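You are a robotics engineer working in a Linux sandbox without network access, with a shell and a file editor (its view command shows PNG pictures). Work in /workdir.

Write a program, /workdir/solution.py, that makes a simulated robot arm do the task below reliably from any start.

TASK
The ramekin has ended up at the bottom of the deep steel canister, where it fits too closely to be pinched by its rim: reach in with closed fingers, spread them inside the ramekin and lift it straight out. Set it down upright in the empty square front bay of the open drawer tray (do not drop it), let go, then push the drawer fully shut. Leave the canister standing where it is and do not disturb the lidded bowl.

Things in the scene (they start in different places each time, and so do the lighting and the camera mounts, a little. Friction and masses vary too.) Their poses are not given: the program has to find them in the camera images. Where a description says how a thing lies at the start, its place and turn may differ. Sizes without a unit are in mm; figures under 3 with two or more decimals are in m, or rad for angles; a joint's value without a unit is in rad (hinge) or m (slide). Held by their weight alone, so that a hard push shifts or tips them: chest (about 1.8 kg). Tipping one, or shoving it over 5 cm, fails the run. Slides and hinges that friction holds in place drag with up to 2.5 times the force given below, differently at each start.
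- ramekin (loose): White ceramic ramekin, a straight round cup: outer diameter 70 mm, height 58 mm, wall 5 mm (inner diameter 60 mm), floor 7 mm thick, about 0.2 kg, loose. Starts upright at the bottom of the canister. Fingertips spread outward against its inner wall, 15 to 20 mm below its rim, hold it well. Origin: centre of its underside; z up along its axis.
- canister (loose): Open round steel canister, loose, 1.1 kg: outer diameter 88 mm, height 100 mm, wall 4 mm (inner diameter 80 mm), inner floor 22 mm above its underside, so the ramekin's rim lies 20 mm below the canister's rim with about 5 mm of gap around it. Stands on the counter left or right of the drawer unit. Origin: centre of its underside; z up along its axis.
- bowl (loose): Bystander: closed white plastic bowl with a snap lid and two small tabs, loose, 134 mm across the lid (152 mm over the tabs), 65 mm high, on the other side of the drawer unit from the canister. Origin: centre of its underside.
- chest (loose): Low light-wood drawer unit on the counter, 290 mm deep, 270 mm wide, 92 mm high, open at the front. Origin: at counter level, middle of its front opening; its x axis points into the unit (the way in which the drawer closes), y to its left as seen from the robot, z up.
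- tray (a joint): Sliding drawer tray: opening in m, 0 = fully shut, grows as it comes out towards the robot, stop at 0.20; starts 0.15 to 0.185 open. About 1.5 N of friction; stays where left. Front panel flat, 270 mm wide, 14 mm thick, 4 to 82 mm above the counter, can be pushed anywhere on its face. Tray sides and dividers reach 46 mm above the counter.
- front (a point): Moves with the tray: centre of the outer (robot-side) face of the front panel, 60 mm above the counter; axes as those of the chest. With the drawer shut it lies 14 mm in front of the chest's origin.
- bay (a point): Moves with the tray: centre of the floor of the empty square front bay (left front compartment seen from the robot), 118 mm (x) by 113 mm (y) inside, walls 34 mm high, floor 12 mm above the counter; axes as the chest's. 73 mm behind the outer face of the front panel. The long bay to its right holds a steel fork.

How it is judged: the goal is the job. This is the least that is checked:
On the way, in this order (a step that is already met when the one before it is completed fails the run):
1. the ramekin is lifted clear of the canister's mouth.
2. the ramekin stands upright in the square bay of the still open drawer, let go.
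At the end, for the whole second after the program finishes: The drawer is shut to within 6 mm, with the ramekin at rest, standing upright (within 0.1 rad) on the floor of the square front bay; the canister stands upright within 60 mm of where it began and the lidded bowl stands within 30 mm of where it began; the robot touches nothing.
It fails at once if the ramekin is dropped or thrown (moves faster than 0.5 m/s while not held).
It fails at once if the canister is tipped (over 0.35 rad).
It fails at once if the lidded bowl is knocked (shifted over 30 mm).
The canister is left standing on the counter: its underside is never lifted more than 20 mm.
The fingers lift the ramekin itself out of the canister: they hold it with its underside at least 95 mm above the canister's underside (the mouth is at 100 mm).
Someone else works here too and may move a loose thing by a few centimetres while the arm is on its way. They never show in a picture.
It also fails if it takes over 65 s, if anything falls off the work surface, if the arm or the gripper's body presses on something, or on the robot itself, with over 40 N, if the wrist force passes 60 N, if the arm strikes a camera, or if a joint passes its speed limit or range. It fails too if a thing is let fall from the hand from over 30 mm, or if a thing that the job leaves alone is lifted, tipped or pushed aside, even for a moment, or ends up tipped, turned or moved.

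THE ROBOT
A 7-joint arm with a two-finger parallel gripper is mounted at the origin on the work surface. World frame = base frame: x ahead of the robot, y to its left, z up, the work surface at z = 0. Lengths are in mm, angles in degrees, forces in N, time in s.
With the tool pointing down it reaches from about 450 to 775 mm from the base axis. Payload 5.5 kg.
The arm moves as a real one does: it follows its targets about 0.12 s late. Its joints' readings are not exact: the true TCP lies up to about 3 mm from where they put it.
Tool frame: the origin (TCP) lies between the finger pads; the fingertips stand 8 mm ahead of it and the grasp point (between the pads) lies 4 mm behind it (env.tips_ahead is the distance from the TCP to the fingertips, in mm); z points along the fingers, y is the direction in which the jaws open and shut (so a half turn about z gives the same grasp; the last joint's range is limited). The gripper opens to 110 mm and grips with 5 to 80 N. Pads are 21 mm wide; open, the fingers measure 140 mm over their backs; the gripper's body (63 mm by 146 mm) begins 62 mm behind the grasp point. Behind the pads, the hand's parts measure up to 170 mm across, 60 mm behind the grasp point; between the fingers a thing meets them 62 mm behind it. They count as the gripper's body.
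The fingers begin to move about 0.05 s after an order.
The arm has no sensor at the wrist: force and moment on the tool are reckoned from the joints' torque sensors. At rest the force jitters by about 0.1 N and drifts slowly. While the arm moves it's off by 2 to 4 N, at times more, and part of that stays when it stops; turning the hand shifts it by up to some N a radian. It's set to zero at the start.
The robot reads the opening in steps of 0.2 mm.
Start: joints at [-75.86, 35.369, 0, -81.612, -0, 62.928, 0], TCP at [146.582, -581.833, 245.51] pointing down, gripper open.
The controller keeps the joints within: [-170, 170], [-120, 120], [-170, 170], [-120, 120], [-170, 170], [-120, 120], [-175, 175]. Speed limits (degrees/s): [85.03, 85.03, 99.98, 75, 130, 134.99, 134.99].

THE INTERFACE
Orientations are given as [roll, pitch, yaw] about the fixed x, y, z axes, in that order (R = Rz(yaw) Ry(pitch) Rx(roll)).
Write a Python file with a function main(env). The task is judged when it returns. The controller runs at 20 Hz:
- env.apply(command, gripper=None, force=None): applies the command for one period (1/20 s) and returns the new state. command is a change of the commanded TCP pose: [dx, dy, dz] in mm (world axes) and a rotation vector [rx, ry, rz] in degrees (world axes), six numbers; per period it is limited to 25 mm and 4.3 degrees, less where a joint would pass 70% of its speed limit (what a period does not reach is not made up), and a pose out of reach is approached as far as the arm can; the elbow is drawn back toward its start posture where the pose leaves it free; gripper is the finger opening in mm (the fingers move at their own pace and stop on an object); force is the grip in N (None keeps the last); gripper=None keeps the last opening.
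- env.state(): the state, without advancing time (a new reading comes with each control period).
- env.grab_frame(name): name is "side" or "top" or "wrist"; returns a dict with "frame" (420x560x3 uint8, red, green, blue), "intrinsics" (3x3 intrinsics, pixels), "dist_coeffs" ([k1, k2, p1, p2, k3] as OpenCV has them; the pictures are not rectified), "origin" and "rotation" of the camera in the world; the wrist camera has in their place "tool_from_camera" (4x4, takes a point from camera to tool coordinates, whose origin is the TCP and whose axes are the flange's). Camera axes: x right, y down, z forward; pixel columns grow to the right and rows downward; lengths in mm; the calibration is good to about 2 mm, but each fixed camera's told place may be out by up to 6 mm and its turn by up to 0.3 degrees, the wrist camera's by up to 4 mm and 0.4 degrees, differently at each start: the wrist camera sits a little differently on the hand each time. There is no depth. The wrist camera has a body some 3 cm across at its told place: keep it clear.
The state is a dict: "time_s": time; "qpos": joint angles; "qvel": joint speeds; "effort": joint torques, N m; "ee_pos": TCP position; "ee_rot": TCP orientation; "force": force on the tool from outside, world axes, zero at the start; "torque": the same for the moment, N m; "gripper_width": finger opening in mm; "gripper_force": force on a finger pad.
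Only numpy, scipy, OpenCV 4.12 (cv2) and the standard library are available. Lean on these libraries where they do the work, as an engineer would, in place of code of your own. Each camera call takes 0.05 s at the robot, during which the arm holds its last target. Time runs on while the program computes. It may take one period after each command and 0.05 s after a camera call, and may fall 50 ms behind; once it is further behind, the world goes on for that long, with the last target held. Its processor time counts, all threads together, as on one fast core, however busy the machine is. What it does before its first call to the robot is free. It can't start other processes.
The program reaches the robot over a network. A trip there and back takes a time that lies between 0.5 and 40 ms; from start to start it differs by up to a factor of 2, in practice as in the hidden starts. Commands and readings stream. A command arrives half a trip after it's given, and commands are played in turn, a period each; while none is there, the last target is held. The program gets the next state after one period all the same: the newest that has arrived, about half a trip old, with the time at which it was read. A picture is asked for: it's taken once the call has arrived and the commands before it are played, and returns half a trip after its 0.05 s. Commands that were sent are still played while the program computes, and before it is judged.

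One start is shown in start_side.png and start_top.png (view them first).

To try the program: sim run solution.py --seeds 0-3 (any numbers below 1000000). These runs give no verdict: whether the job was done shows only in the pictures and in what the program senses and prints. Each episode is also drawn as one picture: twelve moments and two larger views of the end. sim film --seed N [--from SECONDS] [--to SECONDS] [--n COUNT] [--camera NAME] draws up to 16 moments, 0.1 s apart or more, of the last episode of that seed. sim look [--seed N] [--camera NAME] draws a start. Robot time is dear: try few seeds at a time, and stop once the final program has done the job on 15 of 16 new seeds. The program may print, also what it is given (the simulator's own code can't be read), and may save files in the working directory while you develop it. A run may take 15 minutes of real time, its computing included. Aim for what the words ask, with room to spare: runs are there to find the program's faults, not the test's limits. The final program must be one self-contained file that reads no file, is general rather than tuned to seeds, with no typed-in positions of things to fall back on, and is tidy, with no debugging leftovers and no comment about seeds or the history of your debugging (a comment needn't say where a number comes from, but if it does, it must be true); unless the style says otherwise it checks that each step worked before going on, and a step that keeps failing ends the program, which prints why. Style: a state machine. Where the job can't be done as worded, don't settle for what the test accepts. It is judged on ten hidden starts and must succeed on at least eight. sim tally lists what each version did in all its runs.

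View /workdir/start_side.png

View /workdir/start_top.png

```bash
cd /workdir; ls -la; sim --help; sim run --help; sim look --help; sim film --help; nproc
```

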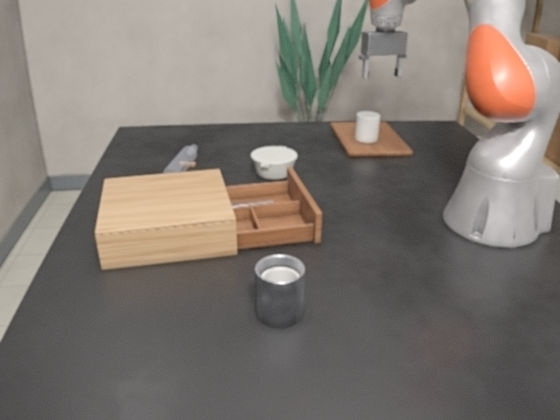

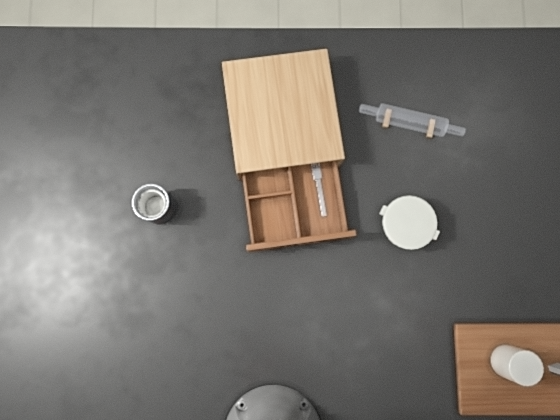

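```text
total 548
drwxr-xr-x  3 agent agent   4096 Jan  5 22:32 .
drwxr-xr-x 23 root  root    4096 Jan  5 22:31 ..
drwxr-xr-x  2 agent agent   4096 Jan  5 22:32 pics
-rw-r--r--  1 agent agent 270095 Jan  1  1970 start_side.png
-rw-r--r--  1 agent agent 277190 Jan  1  1970 start_top.png
usage: sim [-h] {run,look,film,tally} ...

positional arguments:
  {run,look,film,tally}

options:
  -h, --help            show this help message and exit
usage: sim run [-h] [--seeds SEEDS] [--film] program

positional arguments:
  program

options:
  -h, --help     show this help message and exit
  --seeds SEEDS
  --film
usage: sim look [-h] [--seed SEED] [--camera CAMERA]

options:
  -h, --help       show this help message and exit
  --seed SEED
  --camera CAMERA
usage: sim film [-h] [--seed SEED] [--from START] [--to STOP] [--n N]
                [--camera CAMERA]

options:
  -h, --help       show this help message and exit
  --seed SEED
  --from START
  --to STOP
  --n N
  --camera CAMERA
4
```

```bash
cd /workdir; for s in 1 2 3 4 5 6 7 8; do sim look --seed $s --camera top; done; sim look --seed 1 --camera wrist;  sim look --seed 1; ls pics; python3 -c "import cv2, scipy, matplotlib; print(cv2.__version__)"
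```

```text
picture: /workdir/pics/look_1.png
picture: /workdir/pics/look_2.png
picture: /workdir/pics/look_3.png
picture: /workdir/pics/look_4.png
picture: /workdir/pics/look_5.png
picture: /workdir/pics/look_6.png
picture: /workdir/pics/look_7.png
picture: /workdir/pics/look_8.png
picture: /workdir/pics/look_9.png
picture: /workdir/pics/look_10.png
look_1.png
look_10.png
look_2.png
look_3.png
look_4.png
look_5.png
look_6.png
look_7.png
look_8.png
look_9.png
Traceback (most recent call last):
  File "<string>", line 1, in <module>
    import cv2, scipy, matplotlib; print(cv2.__version__)
    ^^^^^^^^^^^^^^^^^^^^^^^^^^^^^
ModuleNotFoundError: No module named 'matplotlib'
```

```bash
cd /workdir; cat > mont.py <<E
import cv2,sys,numpy as np
def mont(ims,n,out):
    h=max(i.shape[0] for i in ims);w=max(i.shape[1] for i in ims)
    M=np.zeros((h*((len(ims)+n-1)//n),w*n,3),np.uint8)
    for k,i in enumerate(ims): M[k//n*h:k//n*h+i.shape[0],k%n*w:k%n*w+i.shape[1]]=i
    cv2.imwrite(out,M)
if __name__=="__main__": mont([cv2.imread(f) for f in sys.argv[3:]],int(sys.argv[1]),sys.argv[2])
E
python3 mont.py 3 m.png pics/look_[1-9].png
```

View /workdir/m.png

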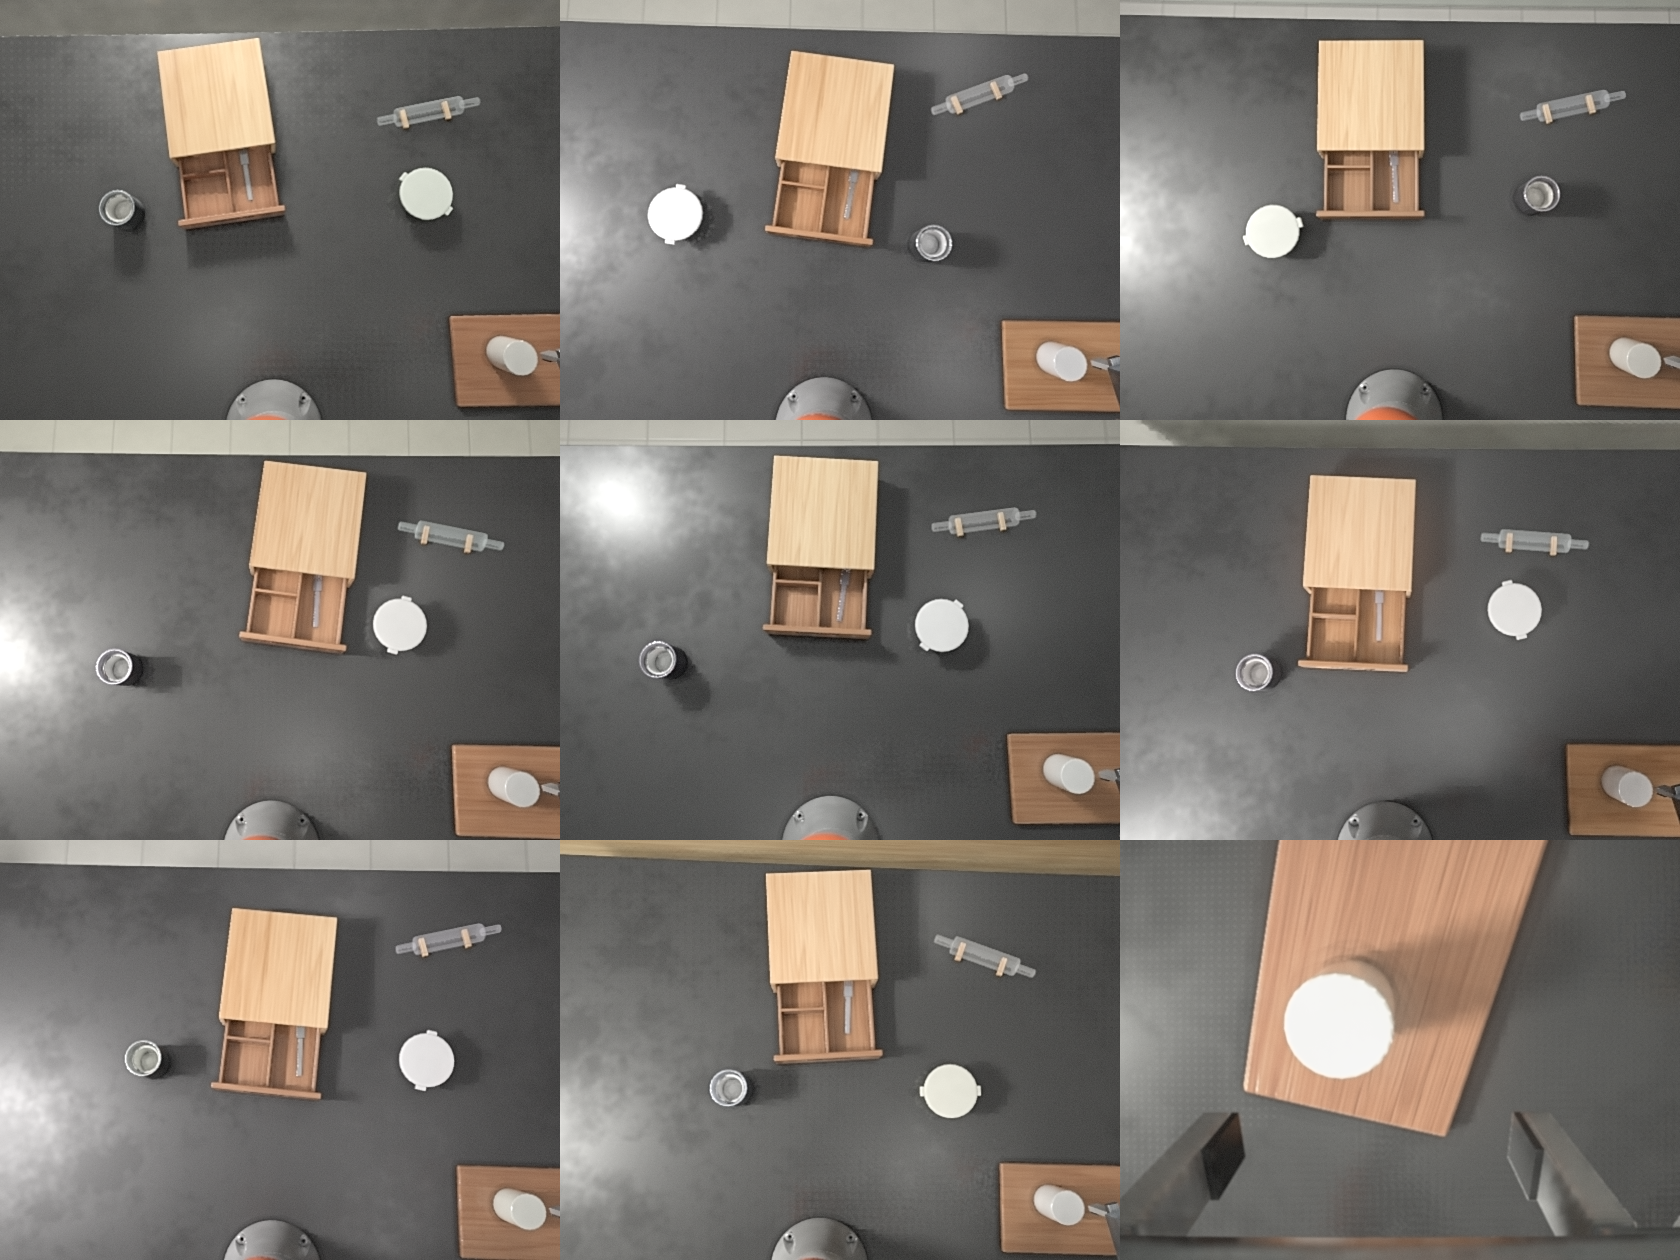

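```bash
cd /workdir; mkdir -p data; cat > grab.py <<E
import pickle, numpy as np, glob
def main(env):
    d={n:env.grab_frame(n) for n in ("top","side","wrist")}
    d["state"]=env.state()
    k=int(abs(d["top"]["origin"][0]*1e4))%1000000
    pickle.dump(d,open("data/start_%d.pkl"%k,"wb"))
    np.set_printoptions(precision=3,suppress=True)
    print(k)
    for n in ("top","side","wrist"):
        print(n,{a:np.array(b) for a,b in d[n].items() if a!="frame"})
    print(d["state"],env.tips_ahead)
E
time sim run grab.py --seeds 0-1; sim run grab.py --seeds 2-11 | grep -E -i "seed|^ *[0-9]+$"
```

```text
seed 0: ran (1.47 s)
  peaks (forces smoothed over 0.04 s; joint_speed as a share of its limit): {'wrist_N': 0.03, 'joint_speed': 0.0}
  printed:
    812807
    top {'intrinsics': array([[457.26 ,   0.   , 271.954],
           [  0.   , 457.26 , 213.21 ],
           [  0.   ,   0.   ,   1.   ]]), 'dist_coeffs': array([0.019, 0.   , 0.   , 0.   , 0.   ]), 'origin': array([ 381.281,   -9.946, 1196.289]), 'rotation': array([-172.075,   -0.108,  -90.42 ])}
    side {'intrinsics': array([[503.049,   0.   , 286.297],
           [  0.   , 503.049, 208.128],
           [  0.   ,   0.   ,   1.   ]]), 'dist_coeffs': array([-0.154,  0.   ,  0.   ,  0.   ,  0.   ]), 'origin': array([ 652.924, 1005.49 ,  578.08 ]), 'rotation': array([-116.701,   -1.052,  174.246])}
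    wrist {'intrinsics': array([[383.993,   0.   , 275.621],
           [  0.   , 383.993, 206.078],
           [  0.   ,   0.   ,   1.   ]]), 'dist_coeffs': array([-0.034,  0.   ,  0.   ,  0.   ,  0.   ]), 'tool_from_camera': array([[   0.002,    0.947,    0.321,  -83.429],
           [  -1.   ,    0.002,    0.   ,   -5.025],
           [  -0.001,   -0.321,    0.947, -128.596],
           [   0.   ,    0.   ,    0.   ,    1.   ]])}
    {'time_s': 0.175, 'qpos': array([-75.859,  35.369,  -0.   , -81.613,  -0.001,  62.928,   0.   ]), 'qvel': array([ 0.031,  0.021, -0.032, -0.01 , -0.   , -0.024,  0.003]), 'effort': array([  0.022, -60.24 ,  -0.5  ,  24.664,  -0.592,  -0.027,   0.041]), 'ee_pos': array([ 146.577, -581.831,  245.507]), 'ee_rot': array([-179.999,    0.091,  104.14 ]), 'force': array([0.015, 0.06 , 0.032]), 'torque': array([ 0.   ,  0.017, -0.006]), 'gripper_force': 0.0, 'gripper_width': 110.594} 8.0
seed 1: ran (1.47 s)
  peaks (forces smoothed over 0.04 s; joint_speed as a share of its limit): {'wrist_N': 0.03, 'joint_speed': 0.0}
  printed:
    637747
    top {'intrinsics': array([[457.26 ,   0.   , 271.954],
           [  0.   , 457.26 , 213.21 ],
           [  0.   ,   0.   ,   1.   ]]), 'dist_coeffs': array([0.019, 0.   , 0.   , 0.   , 0.   ]), 'origin': array([ 363.775,    0.626, 1217.348]), 'rotation': array([-171.564,    0.213,  -91.145])}
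    side {'intrinsics': array([[503.049,   0.   , 286.297],
           [  0.   , 503.049, 208.128],
           [  0.   ,   0.   ,   1.   ]]), 'dist_coeffs': array([-0.154,  0.   ,  0.   ,  0.   ,  0.   ]), 'origin': array([ 652.49 , 1019.819,  592.499]), 'rotation': array([-117.211,    1.151,  172.893])}
    wrist {'intrinsics': array([[383.993,   0.   , 275.621],
           [  0.   , 383.993, 206.078],
           [  0.   ,   0.   ,   1.   ]]), 'dist_coeffs': array([-0.034,  0.   ,  0.   ,  0.   ,  0.   ]), 'tool_from_camera': array([[   0.002,    0.947,    0.321,  -83.429],
           [  -1.   ,    0.002,    0.   ,   -5.022],
           [  -0.001,   -0.321,    0.947, -128.598],
           [   0.   ,    0.   ,    0.   ,    1.   ]])}
    {'time_s': 0.1667, 'qpos': array([-75.86 ,  35.369,   0.   , -81.612,   0.   ,  62.928,  -0.   ]), 'qvel': array([-0.033, -0.016, -0.006, -0.013, -0.042,  0.019, -0.015]), 'effort': array([  0.01 , -60.254,  -0.495,  24.648,  -0.645,   0.01 ,   0.003]), 'ee_pos': array([ 146.584, -581.831,  245.509]), 'ee_rot': array([179.999,   0.091, 104.14 ]), 'force': array([-0.038,  0.118, -0.057]), 'torque': array([-0.001,  0.006, -0.001]), 'gripper_force': 0.0, 'gripper_width': 110.594} 8.0
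2 run
seed 2: ran (1.49 s)
    752041
seed 3: ran (1.47 s)
    882338
seed 4: ran (1.47 s)
    648308
seed 5: ran (1.47 s)
    737280
seed 6: ran (1.48 s)
    8946
seed 7: ran (1.48 s)
    605710
seed 8: ran (1.47 s)
    957276
seed 9: ran (1.47 s)
    741406
seed 10: ran (1.48 s)
    5815
seed 11: ran (1.48 s)
    707363

real	0m1.631s
user	0m0.019s
sys	0m0.004s
```

```bash
cd /workdir; cat > base.py <<'E'
import cv2
import numpy as np
from scipy import ndimage, optimize
from scipy.spatial.transform import Rotation
PERIOD = 0.05
def rpy(a): return Rotation.from_euler("xyz", a, degrees=True)
class View:
    def __init__(self, shot, state=None, mount=np.zeros(3)):
        self.rgb = shot["frame"]
        self.K = np.array(shot["intrinsics"], float)
        self.dist = np.array(shot["dist_coeffs"], float)
        if "tool_from_camera" in shot:
            T = np.array(shot["tool_from_camera"]); R = rpy(state["ee_rot"]).as_matrix()
            self.R = R @ T[:3,:3]; self.origin = state["ee_pos"] + R @ (T[:3,3]+mount)
        else:
            self.R = rpy(shot["rotation"]).as_matrix(); self.origin = np.array(shot["origin"], float)
    def project(self, P):
        P=np.asarray(P,float)
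        c=(P.reshape(-1,3)-self.origin)@self.R
        return cv2.projectPoints(c,np.zeros(3),np.zeros(3),self.K,self.dist)[0].reshape(P.shape[:-1]+(2,))
    def plan(self, corner, size, z, step):
        H = self.R.T @ np.column_stack([[0,step,0],[step,0,0],np.r_[corner,z]-self.origin])
        mx,my=cv2.initUndistortRectifyMap(self.K,self.dist,np.linalg.inv(H),np.eye(3),(int(size[1]/step),int(size[0]/step)),cv2.CV_32FC1)
        return cv2.remap(self.rgb,mx,my,cv2.INTER_LINEAR)
E
cat > t1.py <<'E'
from base import *
import pickle,glob
from mont import mont
ims=[];i2=[]
for k in [812807,637747,752041,882338,648308,737280,8946,605710,957276,741406,5815,707363]:
    d=pickle.load(open(f"data/start_{k}.pkl","rb"))
    v=View(d["top"]); p=v.plan((350,-550),(700,1100),92,2.0)
    ims.append(p[::-1,::-1,::-1]); i2.append(d["side"]["frame"][...,::-1])
mont(ims,3,"m.png");mont(i2,3,"m2.png")
E
python3 t1.py
```

View /workdir/m.png

View /workdir/m2.png

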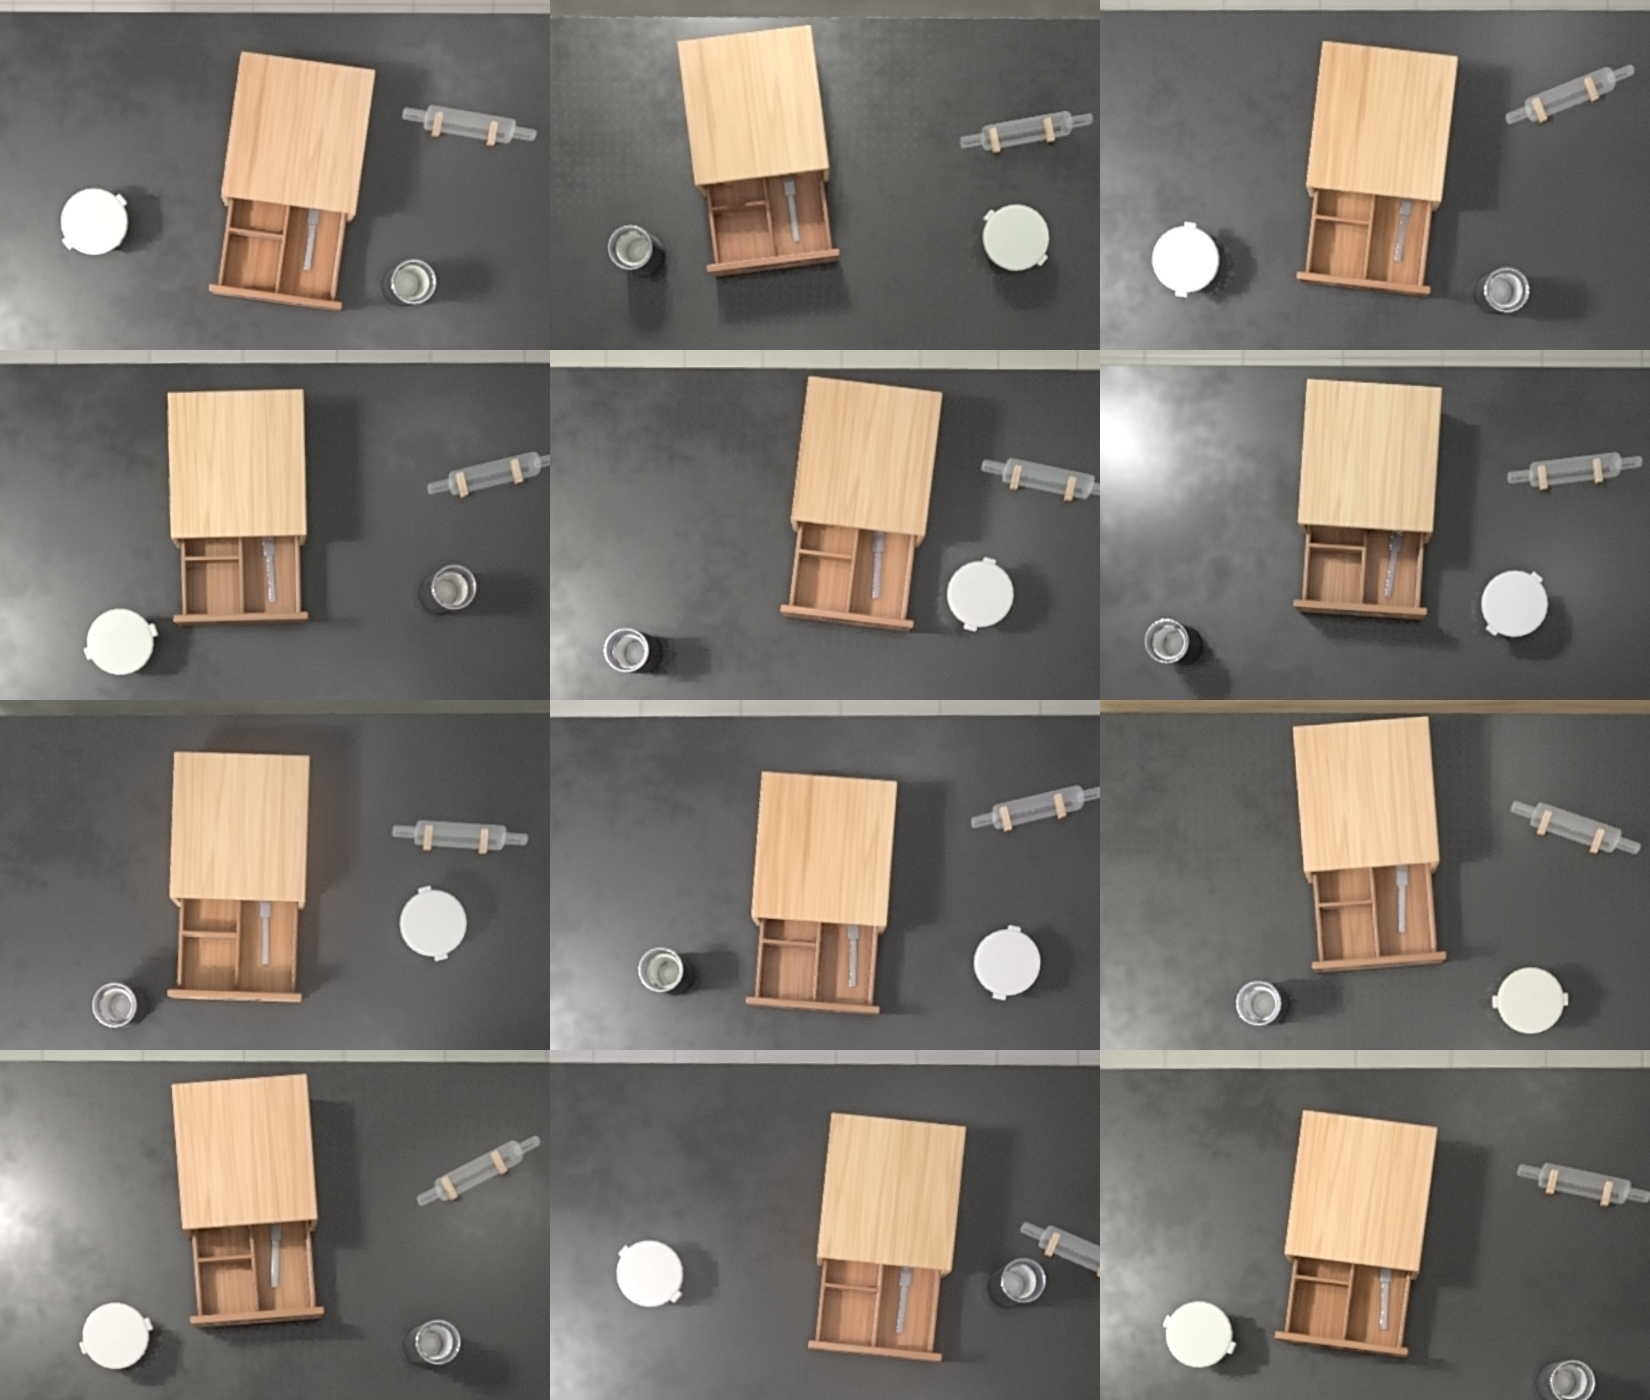

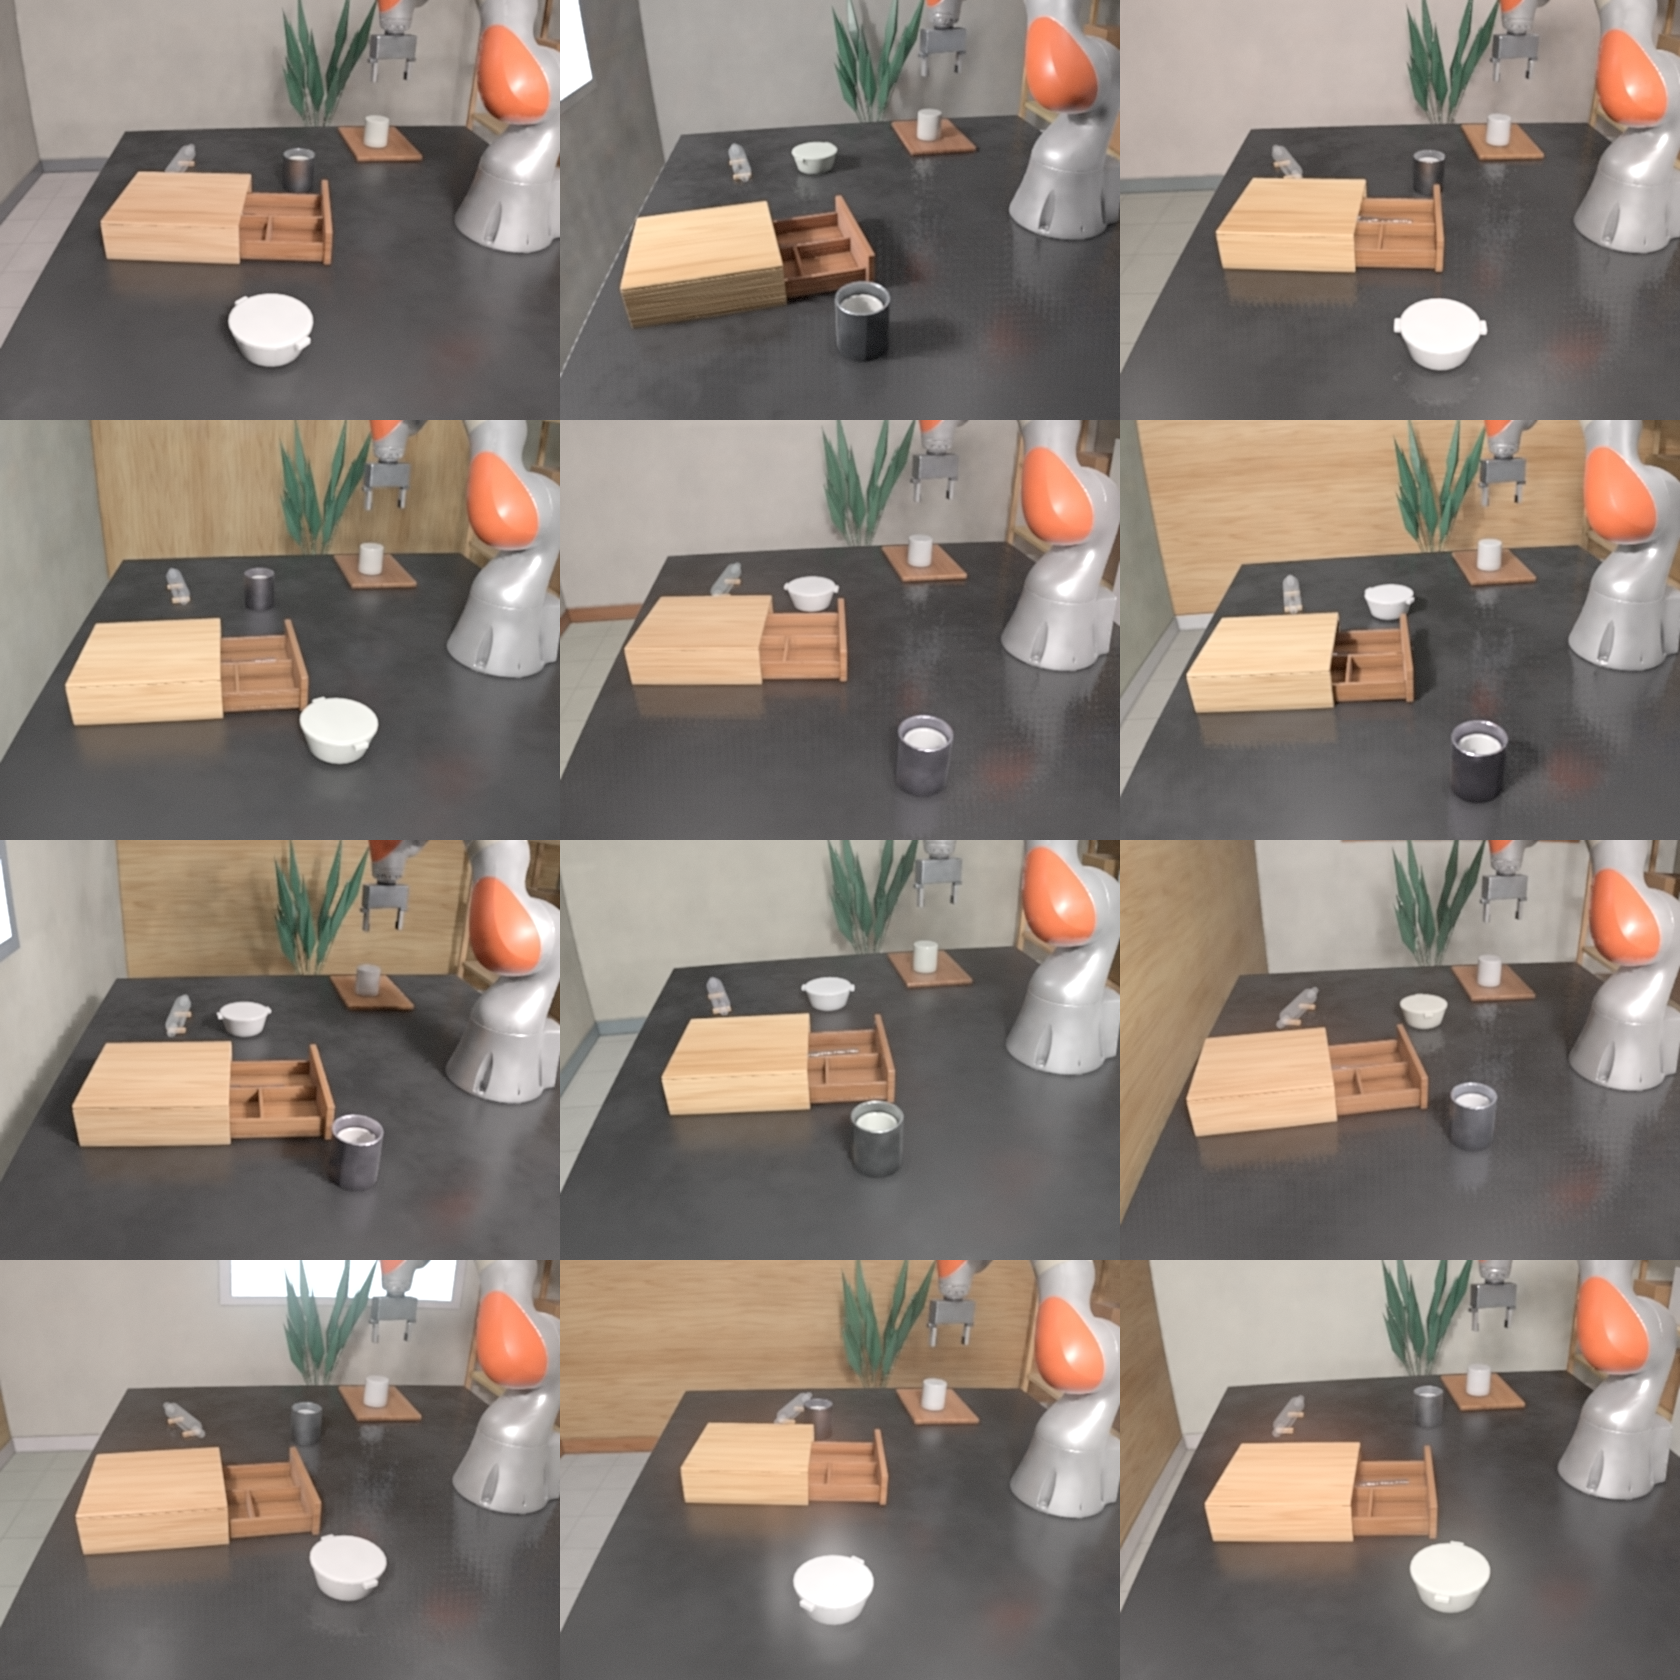

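```bash
cd /workdir; cat >> base.py <<'E'
def find_ring(view, corner, size, z, radii, step):
    g = cv2.cvtColor(view.plan(corner,size,z,step), cv2.COLOR_RGB2GRAY).astype(np.float32)
    gx,gy=cv2.Sobel(g,-1,1,0,scale=1/8),cv2.Sobel(g,-1,0,1,scale=1/8)
    n=gx*gx+gy*gy+25
    k=int(radii[1]/step)+1
    Y,X=np.mgrid[-k:k+1,-k:k+1]*step
    r=np.hypot(X,Y); a=np.arctan2(Y,X); m=(r>=radii[0])&(r<=radii[1]); m=m/m.sum()
    s=cv2.filter2D((gx*gx-gy*gy)/n,-1,m*np.cos(2*a))+cv2.filter2D(2*gx*gy/n,-1,m*np.sin(2*a))
    _,best,_,(c,rw)=cv2.minMaxLoc(s)
    cv2.circle(s,(c,rw),int(20/step),0,-1)
    return np.array(corner)+step*np.array([rw,c]),best,s.max()
def coarse_chest(view):
    corner=np.array([300,-400]);step=2
    p=cv2.blur(view.plan(corner,(800,800),92,step),(3,3)).astype(np.float32)
    wood=(p[...,0]-p[...,2])>0.18*p[...,0]+8
    t,_=cv2.threshold(p[...,1][wood].astype(np.uint8),0,255,cv2.THRESH_OTSU)
    m=cv2.morphologyEx((wood&(p[...,1]>t)).astype(np.uint8),cv2.MORPH_OPEN,np.ones((15,15)))
    c=max(cv2.findContours(m,cv2.RETR_EXTERNAL,cv2.CHAIN_APPROX_SIMPLE)[0],key=cv2.contourArea)
    ce,sz,an=cv2.minAreaRect((corner+step*c[:,0,::-1]).astype(np.float32))
    return np.array(ce),sz,(an+45)%90-45,t
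E
cat > t2.py <<'E'
from base import *
import pickle,glob
for k in [812807,637747,752041,882338,648308,737280,8946,605710,957276,741406,5815,707363]:
    d=pickle.load(open(f"data/start_{k}.pkl","rb"))
    v=View(d["top"]); print(find_ring(v,(260,-600),(560,1200),100,(36,47),2.0),coarse_chest(v))
E
python3 t2.py
```

```text
(array([ 486., -276.]), 0.7907938361167908, np.float32(0.46833766)) (array([782.31433105, -47.27328491]), (270.208984375, 291.7712097167969), -7.932762145996094, 154.0)
(array([552., 386.]), 0.7809318900108337, np.float32(0.31492352)) (array([838.22753906, 142.93214417]), (286.7875671386719, 270.2823791503906), 7.0283966064453125, 157.0)
(array([ 470., -262.]), 0.7389861345291138, np.float32(0.44940877)) (array([805.98828125, -14.76786804]), (271.42987060546875, 292.215087890625), -6.581947326660156, 159.0)
(array([ 572., -356.]), 0.7663924694061279, np.float32(0.38346577)) (array([821.54486084,  75.12345886]), (290.0238342285156, 269.9896240234375), 1.080924153327942, 160.0)
(array([448., 394.]), 0.8360494375228882, np.float32(0.34651148)) (array([836.11987305, -84.27629089]), (268.4665832519531, 290.3629150390625), -7.016502380371094, 149.0)
(array([466., 412.]), 0.7658323049545288, np.float32(0.346701)) (array([837.32409668,   8.74526978]), (266.9036560058594, 288.349365234375), -3.6522293090820312, 153.0)
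(array([438., 318.]), 0.8068422079086304, np.float32(0.33093107)) (array([794.50537109,  70.17170715]), (269.3684997558594, 292.3572692871094), -1.7899093627929688, 156.0)
(array([508., 326.]), 0.7964861392974854, np.float32(0.36635876)) (array([750.22113037,   0.98362732]), (270.1487731933594, 291.20220947265625), -4.23638916015625, 157.0)
(array([442., 230.]), 0.7528501749038696, np.float32(0.36570114)) (array([860.30267334,  17.29772949]), (290.48419189453125, 269.4931335449219), 4.289153099060059, 165.0)
(array([ 464., -324.]), 0.7567646503448486, np.float32(0.41891304)) (array([845.91448975,  60.49822235]), (291.4410400390625, 271.2329406738281), 4.356975555419922, 143.0)
(array([ 586., -394.]), 0.7155598402023315, np.float32(0.36882448)) (array([ 764.69415283, -133.39733887]), (268.2803649902344, 290.2885437011719), -5.8263397216796875, 158.0)
(array([ 384., -392.]), 0.7905144691467285, np.float32(0.4509441)) (array([767.16912842,  27.63010406]), (270.3188781738281, 290.58203125), -7.4314117431640625, 155.0)
```

```bash
cd /workdir; cat base.py > ex.py; cat >> ex.py <<'E'
import pickle
def main(env):
    np.set_printoptions(precision=2,suppress=True,linewidth=200)
    rec=[]
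    def down(h): return rpy([180,0,180+h])
    def hold(n,**k):
        for _ in range(n): s=env.apply(np.zeros(6),**k)
        return s
    def move(p,R,v=250,w=50):
        s=env.state(); d=np.array(p)-s["ee_pos"]; r=(R*rpy(s["ee_rot"]).inv()).as_rotvec(degrees=True)
        n=int(max(np.linalg.norm(d)/v,np.linalg.norm(r)/w,.4)/PERIOD)+1
        for f in np.diff((1-np.cos(np.linspace(0,np.pi,n+1)))/2): env.apply(np.r_[d*f,r*f])
        e=[round(float(np.linalg.norm(hold(1)["ee_pos"]-p)),2) for _ in range(8)]
        s=env.state();print(s["time_s"],e,s["ee_pos"],s["qpos"],s["force"])
    def shot(n):
        f=env.grab_frame(n); s=env.state(); rec.append((n,f,s)); return View(f,s)
    v=shot("top"); key=int(abs(v.origin[0]*1e4))%1000000
    c,_,_=find_ring(v,(260,-600),(560,1200),100,(36,47),2.0)
    ce,_,yaw,_=coarse_chest(v)
    hold(1,gripper=0,force=20)
    h=np.degrees(np.arctan2(c[1],c[0]))
    hm=np.radians((h-76)/2)
    move([600*np.cos(hm),600*np.sin(hm),245],down(np.degrees(hm)))
    for z,dh in((200,0),(140,0),(140,90),(140,-90),(120,0)):
        move([*c,z],down(h+dh))
        r=find_ring(shot("wrist"),c-110,(220,220),100,(38,46),1.0);print(r); c=r[0]
    shot("side")
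    move([*c,220],down(h))
    u=np.array([np.cos(np.radians(yaw)),np.sin(np.radians(yaw))]);l=np.array([-u[1],u[0]])
    b=ce-u*(145+110)+l*60
    move([*b,220],down(yaw)); shot("wrist");shot("top");shot("side")
    move([*b,165],down(yaw)); shot("wrist")
    move([*(b-l*60-u*70),200],down(yaw)); shot("wrist")
    pickle.dump(rec,open(f"data/ex_{key}.pkl","wb"))
E
sim run ex.py --seeds 0-1; cat > show.py <<'E'
import pickle,sys
from mont import mont
mont([f["frame"][...,::-1] for a in sys.argv[1:] for n,f,s in pickle.load(open(a,"rb"))],3,"m.png")
E
python3 show.py data/ex_812807.pkl; cp m.png m2.png;python3 show.py data/ex_637747.pkl
```

View /workdir/m.png

View /workdir/m2.png

```text
seed 0: ran (18.49 s)
  peaks (forces smoothed over 0.04 s; joint_speed as a share of its limit): {'wrist_N': 3.96, 'joint_speed': 0.54}
  printed:
    1.5083 [4.45, 1.79, 0.66, 0.24, 0.09, 0.05, 0.02, 0.01] [ 362.79 -477.9   245.  ] [-56.51  35.56   5.63 -81.55  -3.67  63.07   2.54] [-3.21 -0.09  0.15]
    2.9083 [4.53, 1.78, 0.66, 0.24, 0.09, 0.03, 0.01, 0.02] [ 485.99 -275.99  199.99] [-35.97  34.13   8.93 -91.82  -6.14  54.53   4.61] [-5.8  -1.69 -0.78]
    (array([ 481., -278.]), 0.676814079284668, np.float32(0.28420585))
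    3.825 [5.19, 2.12, 0.82, 0.31, 0.13, 0.05, 0.02, 0.01] [ 481.   -278.    140.01] [-34.37  38.84   6.06 -94.21  -5.17  47.23   3.46] [-6.96 -0.48 -0.89]
    (array([ 480., -278.]), 0.5431500673294067, np.float32(0.16663066))
    6.1417 [0.02, 0.02, 0.03, 0.02, 0.01, 0.01, 0.01, 0.0] [ 480. -278.  140.] [-42.31  39.78  17.13 -94.38 -14.68  48.07 -79.46] [ -7.15 -10.56  -0.62]
    (array([ 482., -281.]), 0.5613299012184143, np.float32(0.20055774))
    10.2083 [0.0, 0.01, 0.01, 0.01, 0.02, 0.01, 0.01, 0.01] [ 481.99 -281.    139.99] [-17.78  40.16 -17.56 -93.76  15.08  48.42  78.08] [ 3.77 -3.56  0.54]
    (array([ 483., -276.]), 0.551116943359375, np.float32(0.20094897))
    12.4667 [0.13, 0.05, 0.03, 0.01, 0.01, 0.01, 0.01, 0.0] [ 483. -276.  120.] [-34.47  40.84   6.59 -94.38  -6.08  45.13   4.42] [-6.27 -0.51 -0.24]
    (array([ 480., -278.]), 0.5430291891098022, np.float32(0.15221456))
    13.4333 [8.5, 3.51, 1.37, 0.53, 0.21, 0.09, 0.04, 0.02] [ 480.   -278.01  219.99] [-34.1   31.93   5.58 -91.77  -3.54  56.47   2.19] [-7.25 -1.53 -1.11]
    15.1833 [3.44, 1.39, 0.52, 0.21, 0.08, 0.03, 0.02, 0.02] [538.02  47.34 220.01] [ -2.1   30.49   9.67 -94.49  -5.93  55.53  17.56] [-8.08 -3.61 -0.42]
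    16.2083 [4.75, 1.95, 0.75, 0.29, 0.11, 0.05, 0.02, 0.01] [538.03  47.34 165.  ] [  0.12  34.99   6.68 -96.53  -5.09  48.78  16.89] [-8.46 -1.46 -0.09]
    17.125 [8.48, 3.61, 1.49, 0.67, 0.29, 0.12, 0.06, 0.03] [460.46  -2.41 200.  ] [  -4.61   23.32    5.25 -109.3    -2.82   47.5    10.06] [-6.75 -3.67 -0.22]
seed 1: ran (20.58 s)
  peaks (forces smoothed over 0.04 s; joint_speed as a share of its limit): {'wrist_N': 4.01, 'joint_speed': 0.58}
  printed:
    2.7583 [2.11, 0.85, 0.32, 0.13, 0.04, 0.03, 0.01, 0.01] [ 561.93 -210.3   244.99] [-28.07  35.9   11.49 -81.55  -7.51  63.3    5.19] [ 1.15  5.41 -0.74]
    5.5583 [1.99, 0.8, 0.31, 0.1, 0.05, 0.02, 0.02, 0.0] [552. 386. 200.] [ 27.9   48.23  13.   -67.12 -10.6   65.76   6.07] [0.28 9.09 0.9 ]
    (array([556., 381.]), 0.7358605265617371, np.float32(0.29874414))
    6.475 [5.05, 2.02, 0.76, 0.29, 0.11, 0.05, 0.02, 0.01] [556.   380.99 140.  ] [ 29.56  52.1    8.81 -68.9   -8.05  59.59   4.13] [-1.67  9.38  0.24]
    (array([555., 380.]), 0.536566972732544, np.float32(0.19931653))
    8.7333 [0.02, 0.03, 0.02, 0.01, 0.01, 0.01, 0.01, 0.01] [555.01 379.99 140.  ] [ 25.53  52.62  16.1  -69.24 -14.73  60.09 -82.03] [-7.09  7.19  0.63]
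    (array([557., 375.]), 0.5306471586227417, np.float32(0.14547637))
    12.7917 [0.01, 0.01, 0.01, 0.01, 0.01, 0.01, 0.02, 0.02] [557.02 374.98 140.  ] [ 42.18  52.33 -14.86 -69.52  13.58  59.81  81.07] [0.75 2.82 1.79]
    (array([560., 383.]), 0.510089635848999, np.float32(0.2291269))
    15.05 [0.13, 0.06, 0.03, 0.02, 0.02, 0.01, 0.02, 0.01] [560. 383. 120.] [ 30.9   54.04   6.36 -68.13  -6.06  58.14   2.88] [0.03 9.23 0.62]
    (array([555., 380.]), 0.5267060995101929, np.float32(0.18836835))
    16.025 [8.37, 3.37, 1.27, 0.48, 0.19, 0.07, 0.03, 0.02] [555.02 380.   220.  ] [ 31.72  46.4    4.91 -66.42  -3.85  67.33   1.64] [-1.36  9.33 -1.11]
    17.275 [5.31, 2.09, 0.75, 0.34, 0.11, 0.03, 0.02, 0.02] [577.79 171.27 220.  ] [ 18.22  37.43  -2.59 -82.28   1.82  60.33   8.23] [1.03 7.84 0.89]
    18.3 [4.68, 1.89, 0.72, 0.28, 0.11, 0.04, 0.02, 0.01] [577.8  171.27 165.  ] [ 17.69  41.51  -1.78 -84.32   1.46  54.2    8.47] [1.36 6.44 0.64]
    19.2167 [8.45, 3.58, 1.49, 0.65, 0.26, 0.11, 0.05, 0.02] [515.69 103.17 200.  ] [ 12.62  30.25  -1.73 -97.95   1.11  51.81   3.41] [ 2.38  5.58 -0.1 ]
seed 0 drawn, picture: /workdir/pics/film_14_0.png
seed 1 drawn, picture: /workdir/pics/film_14_1.png
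2 run
```

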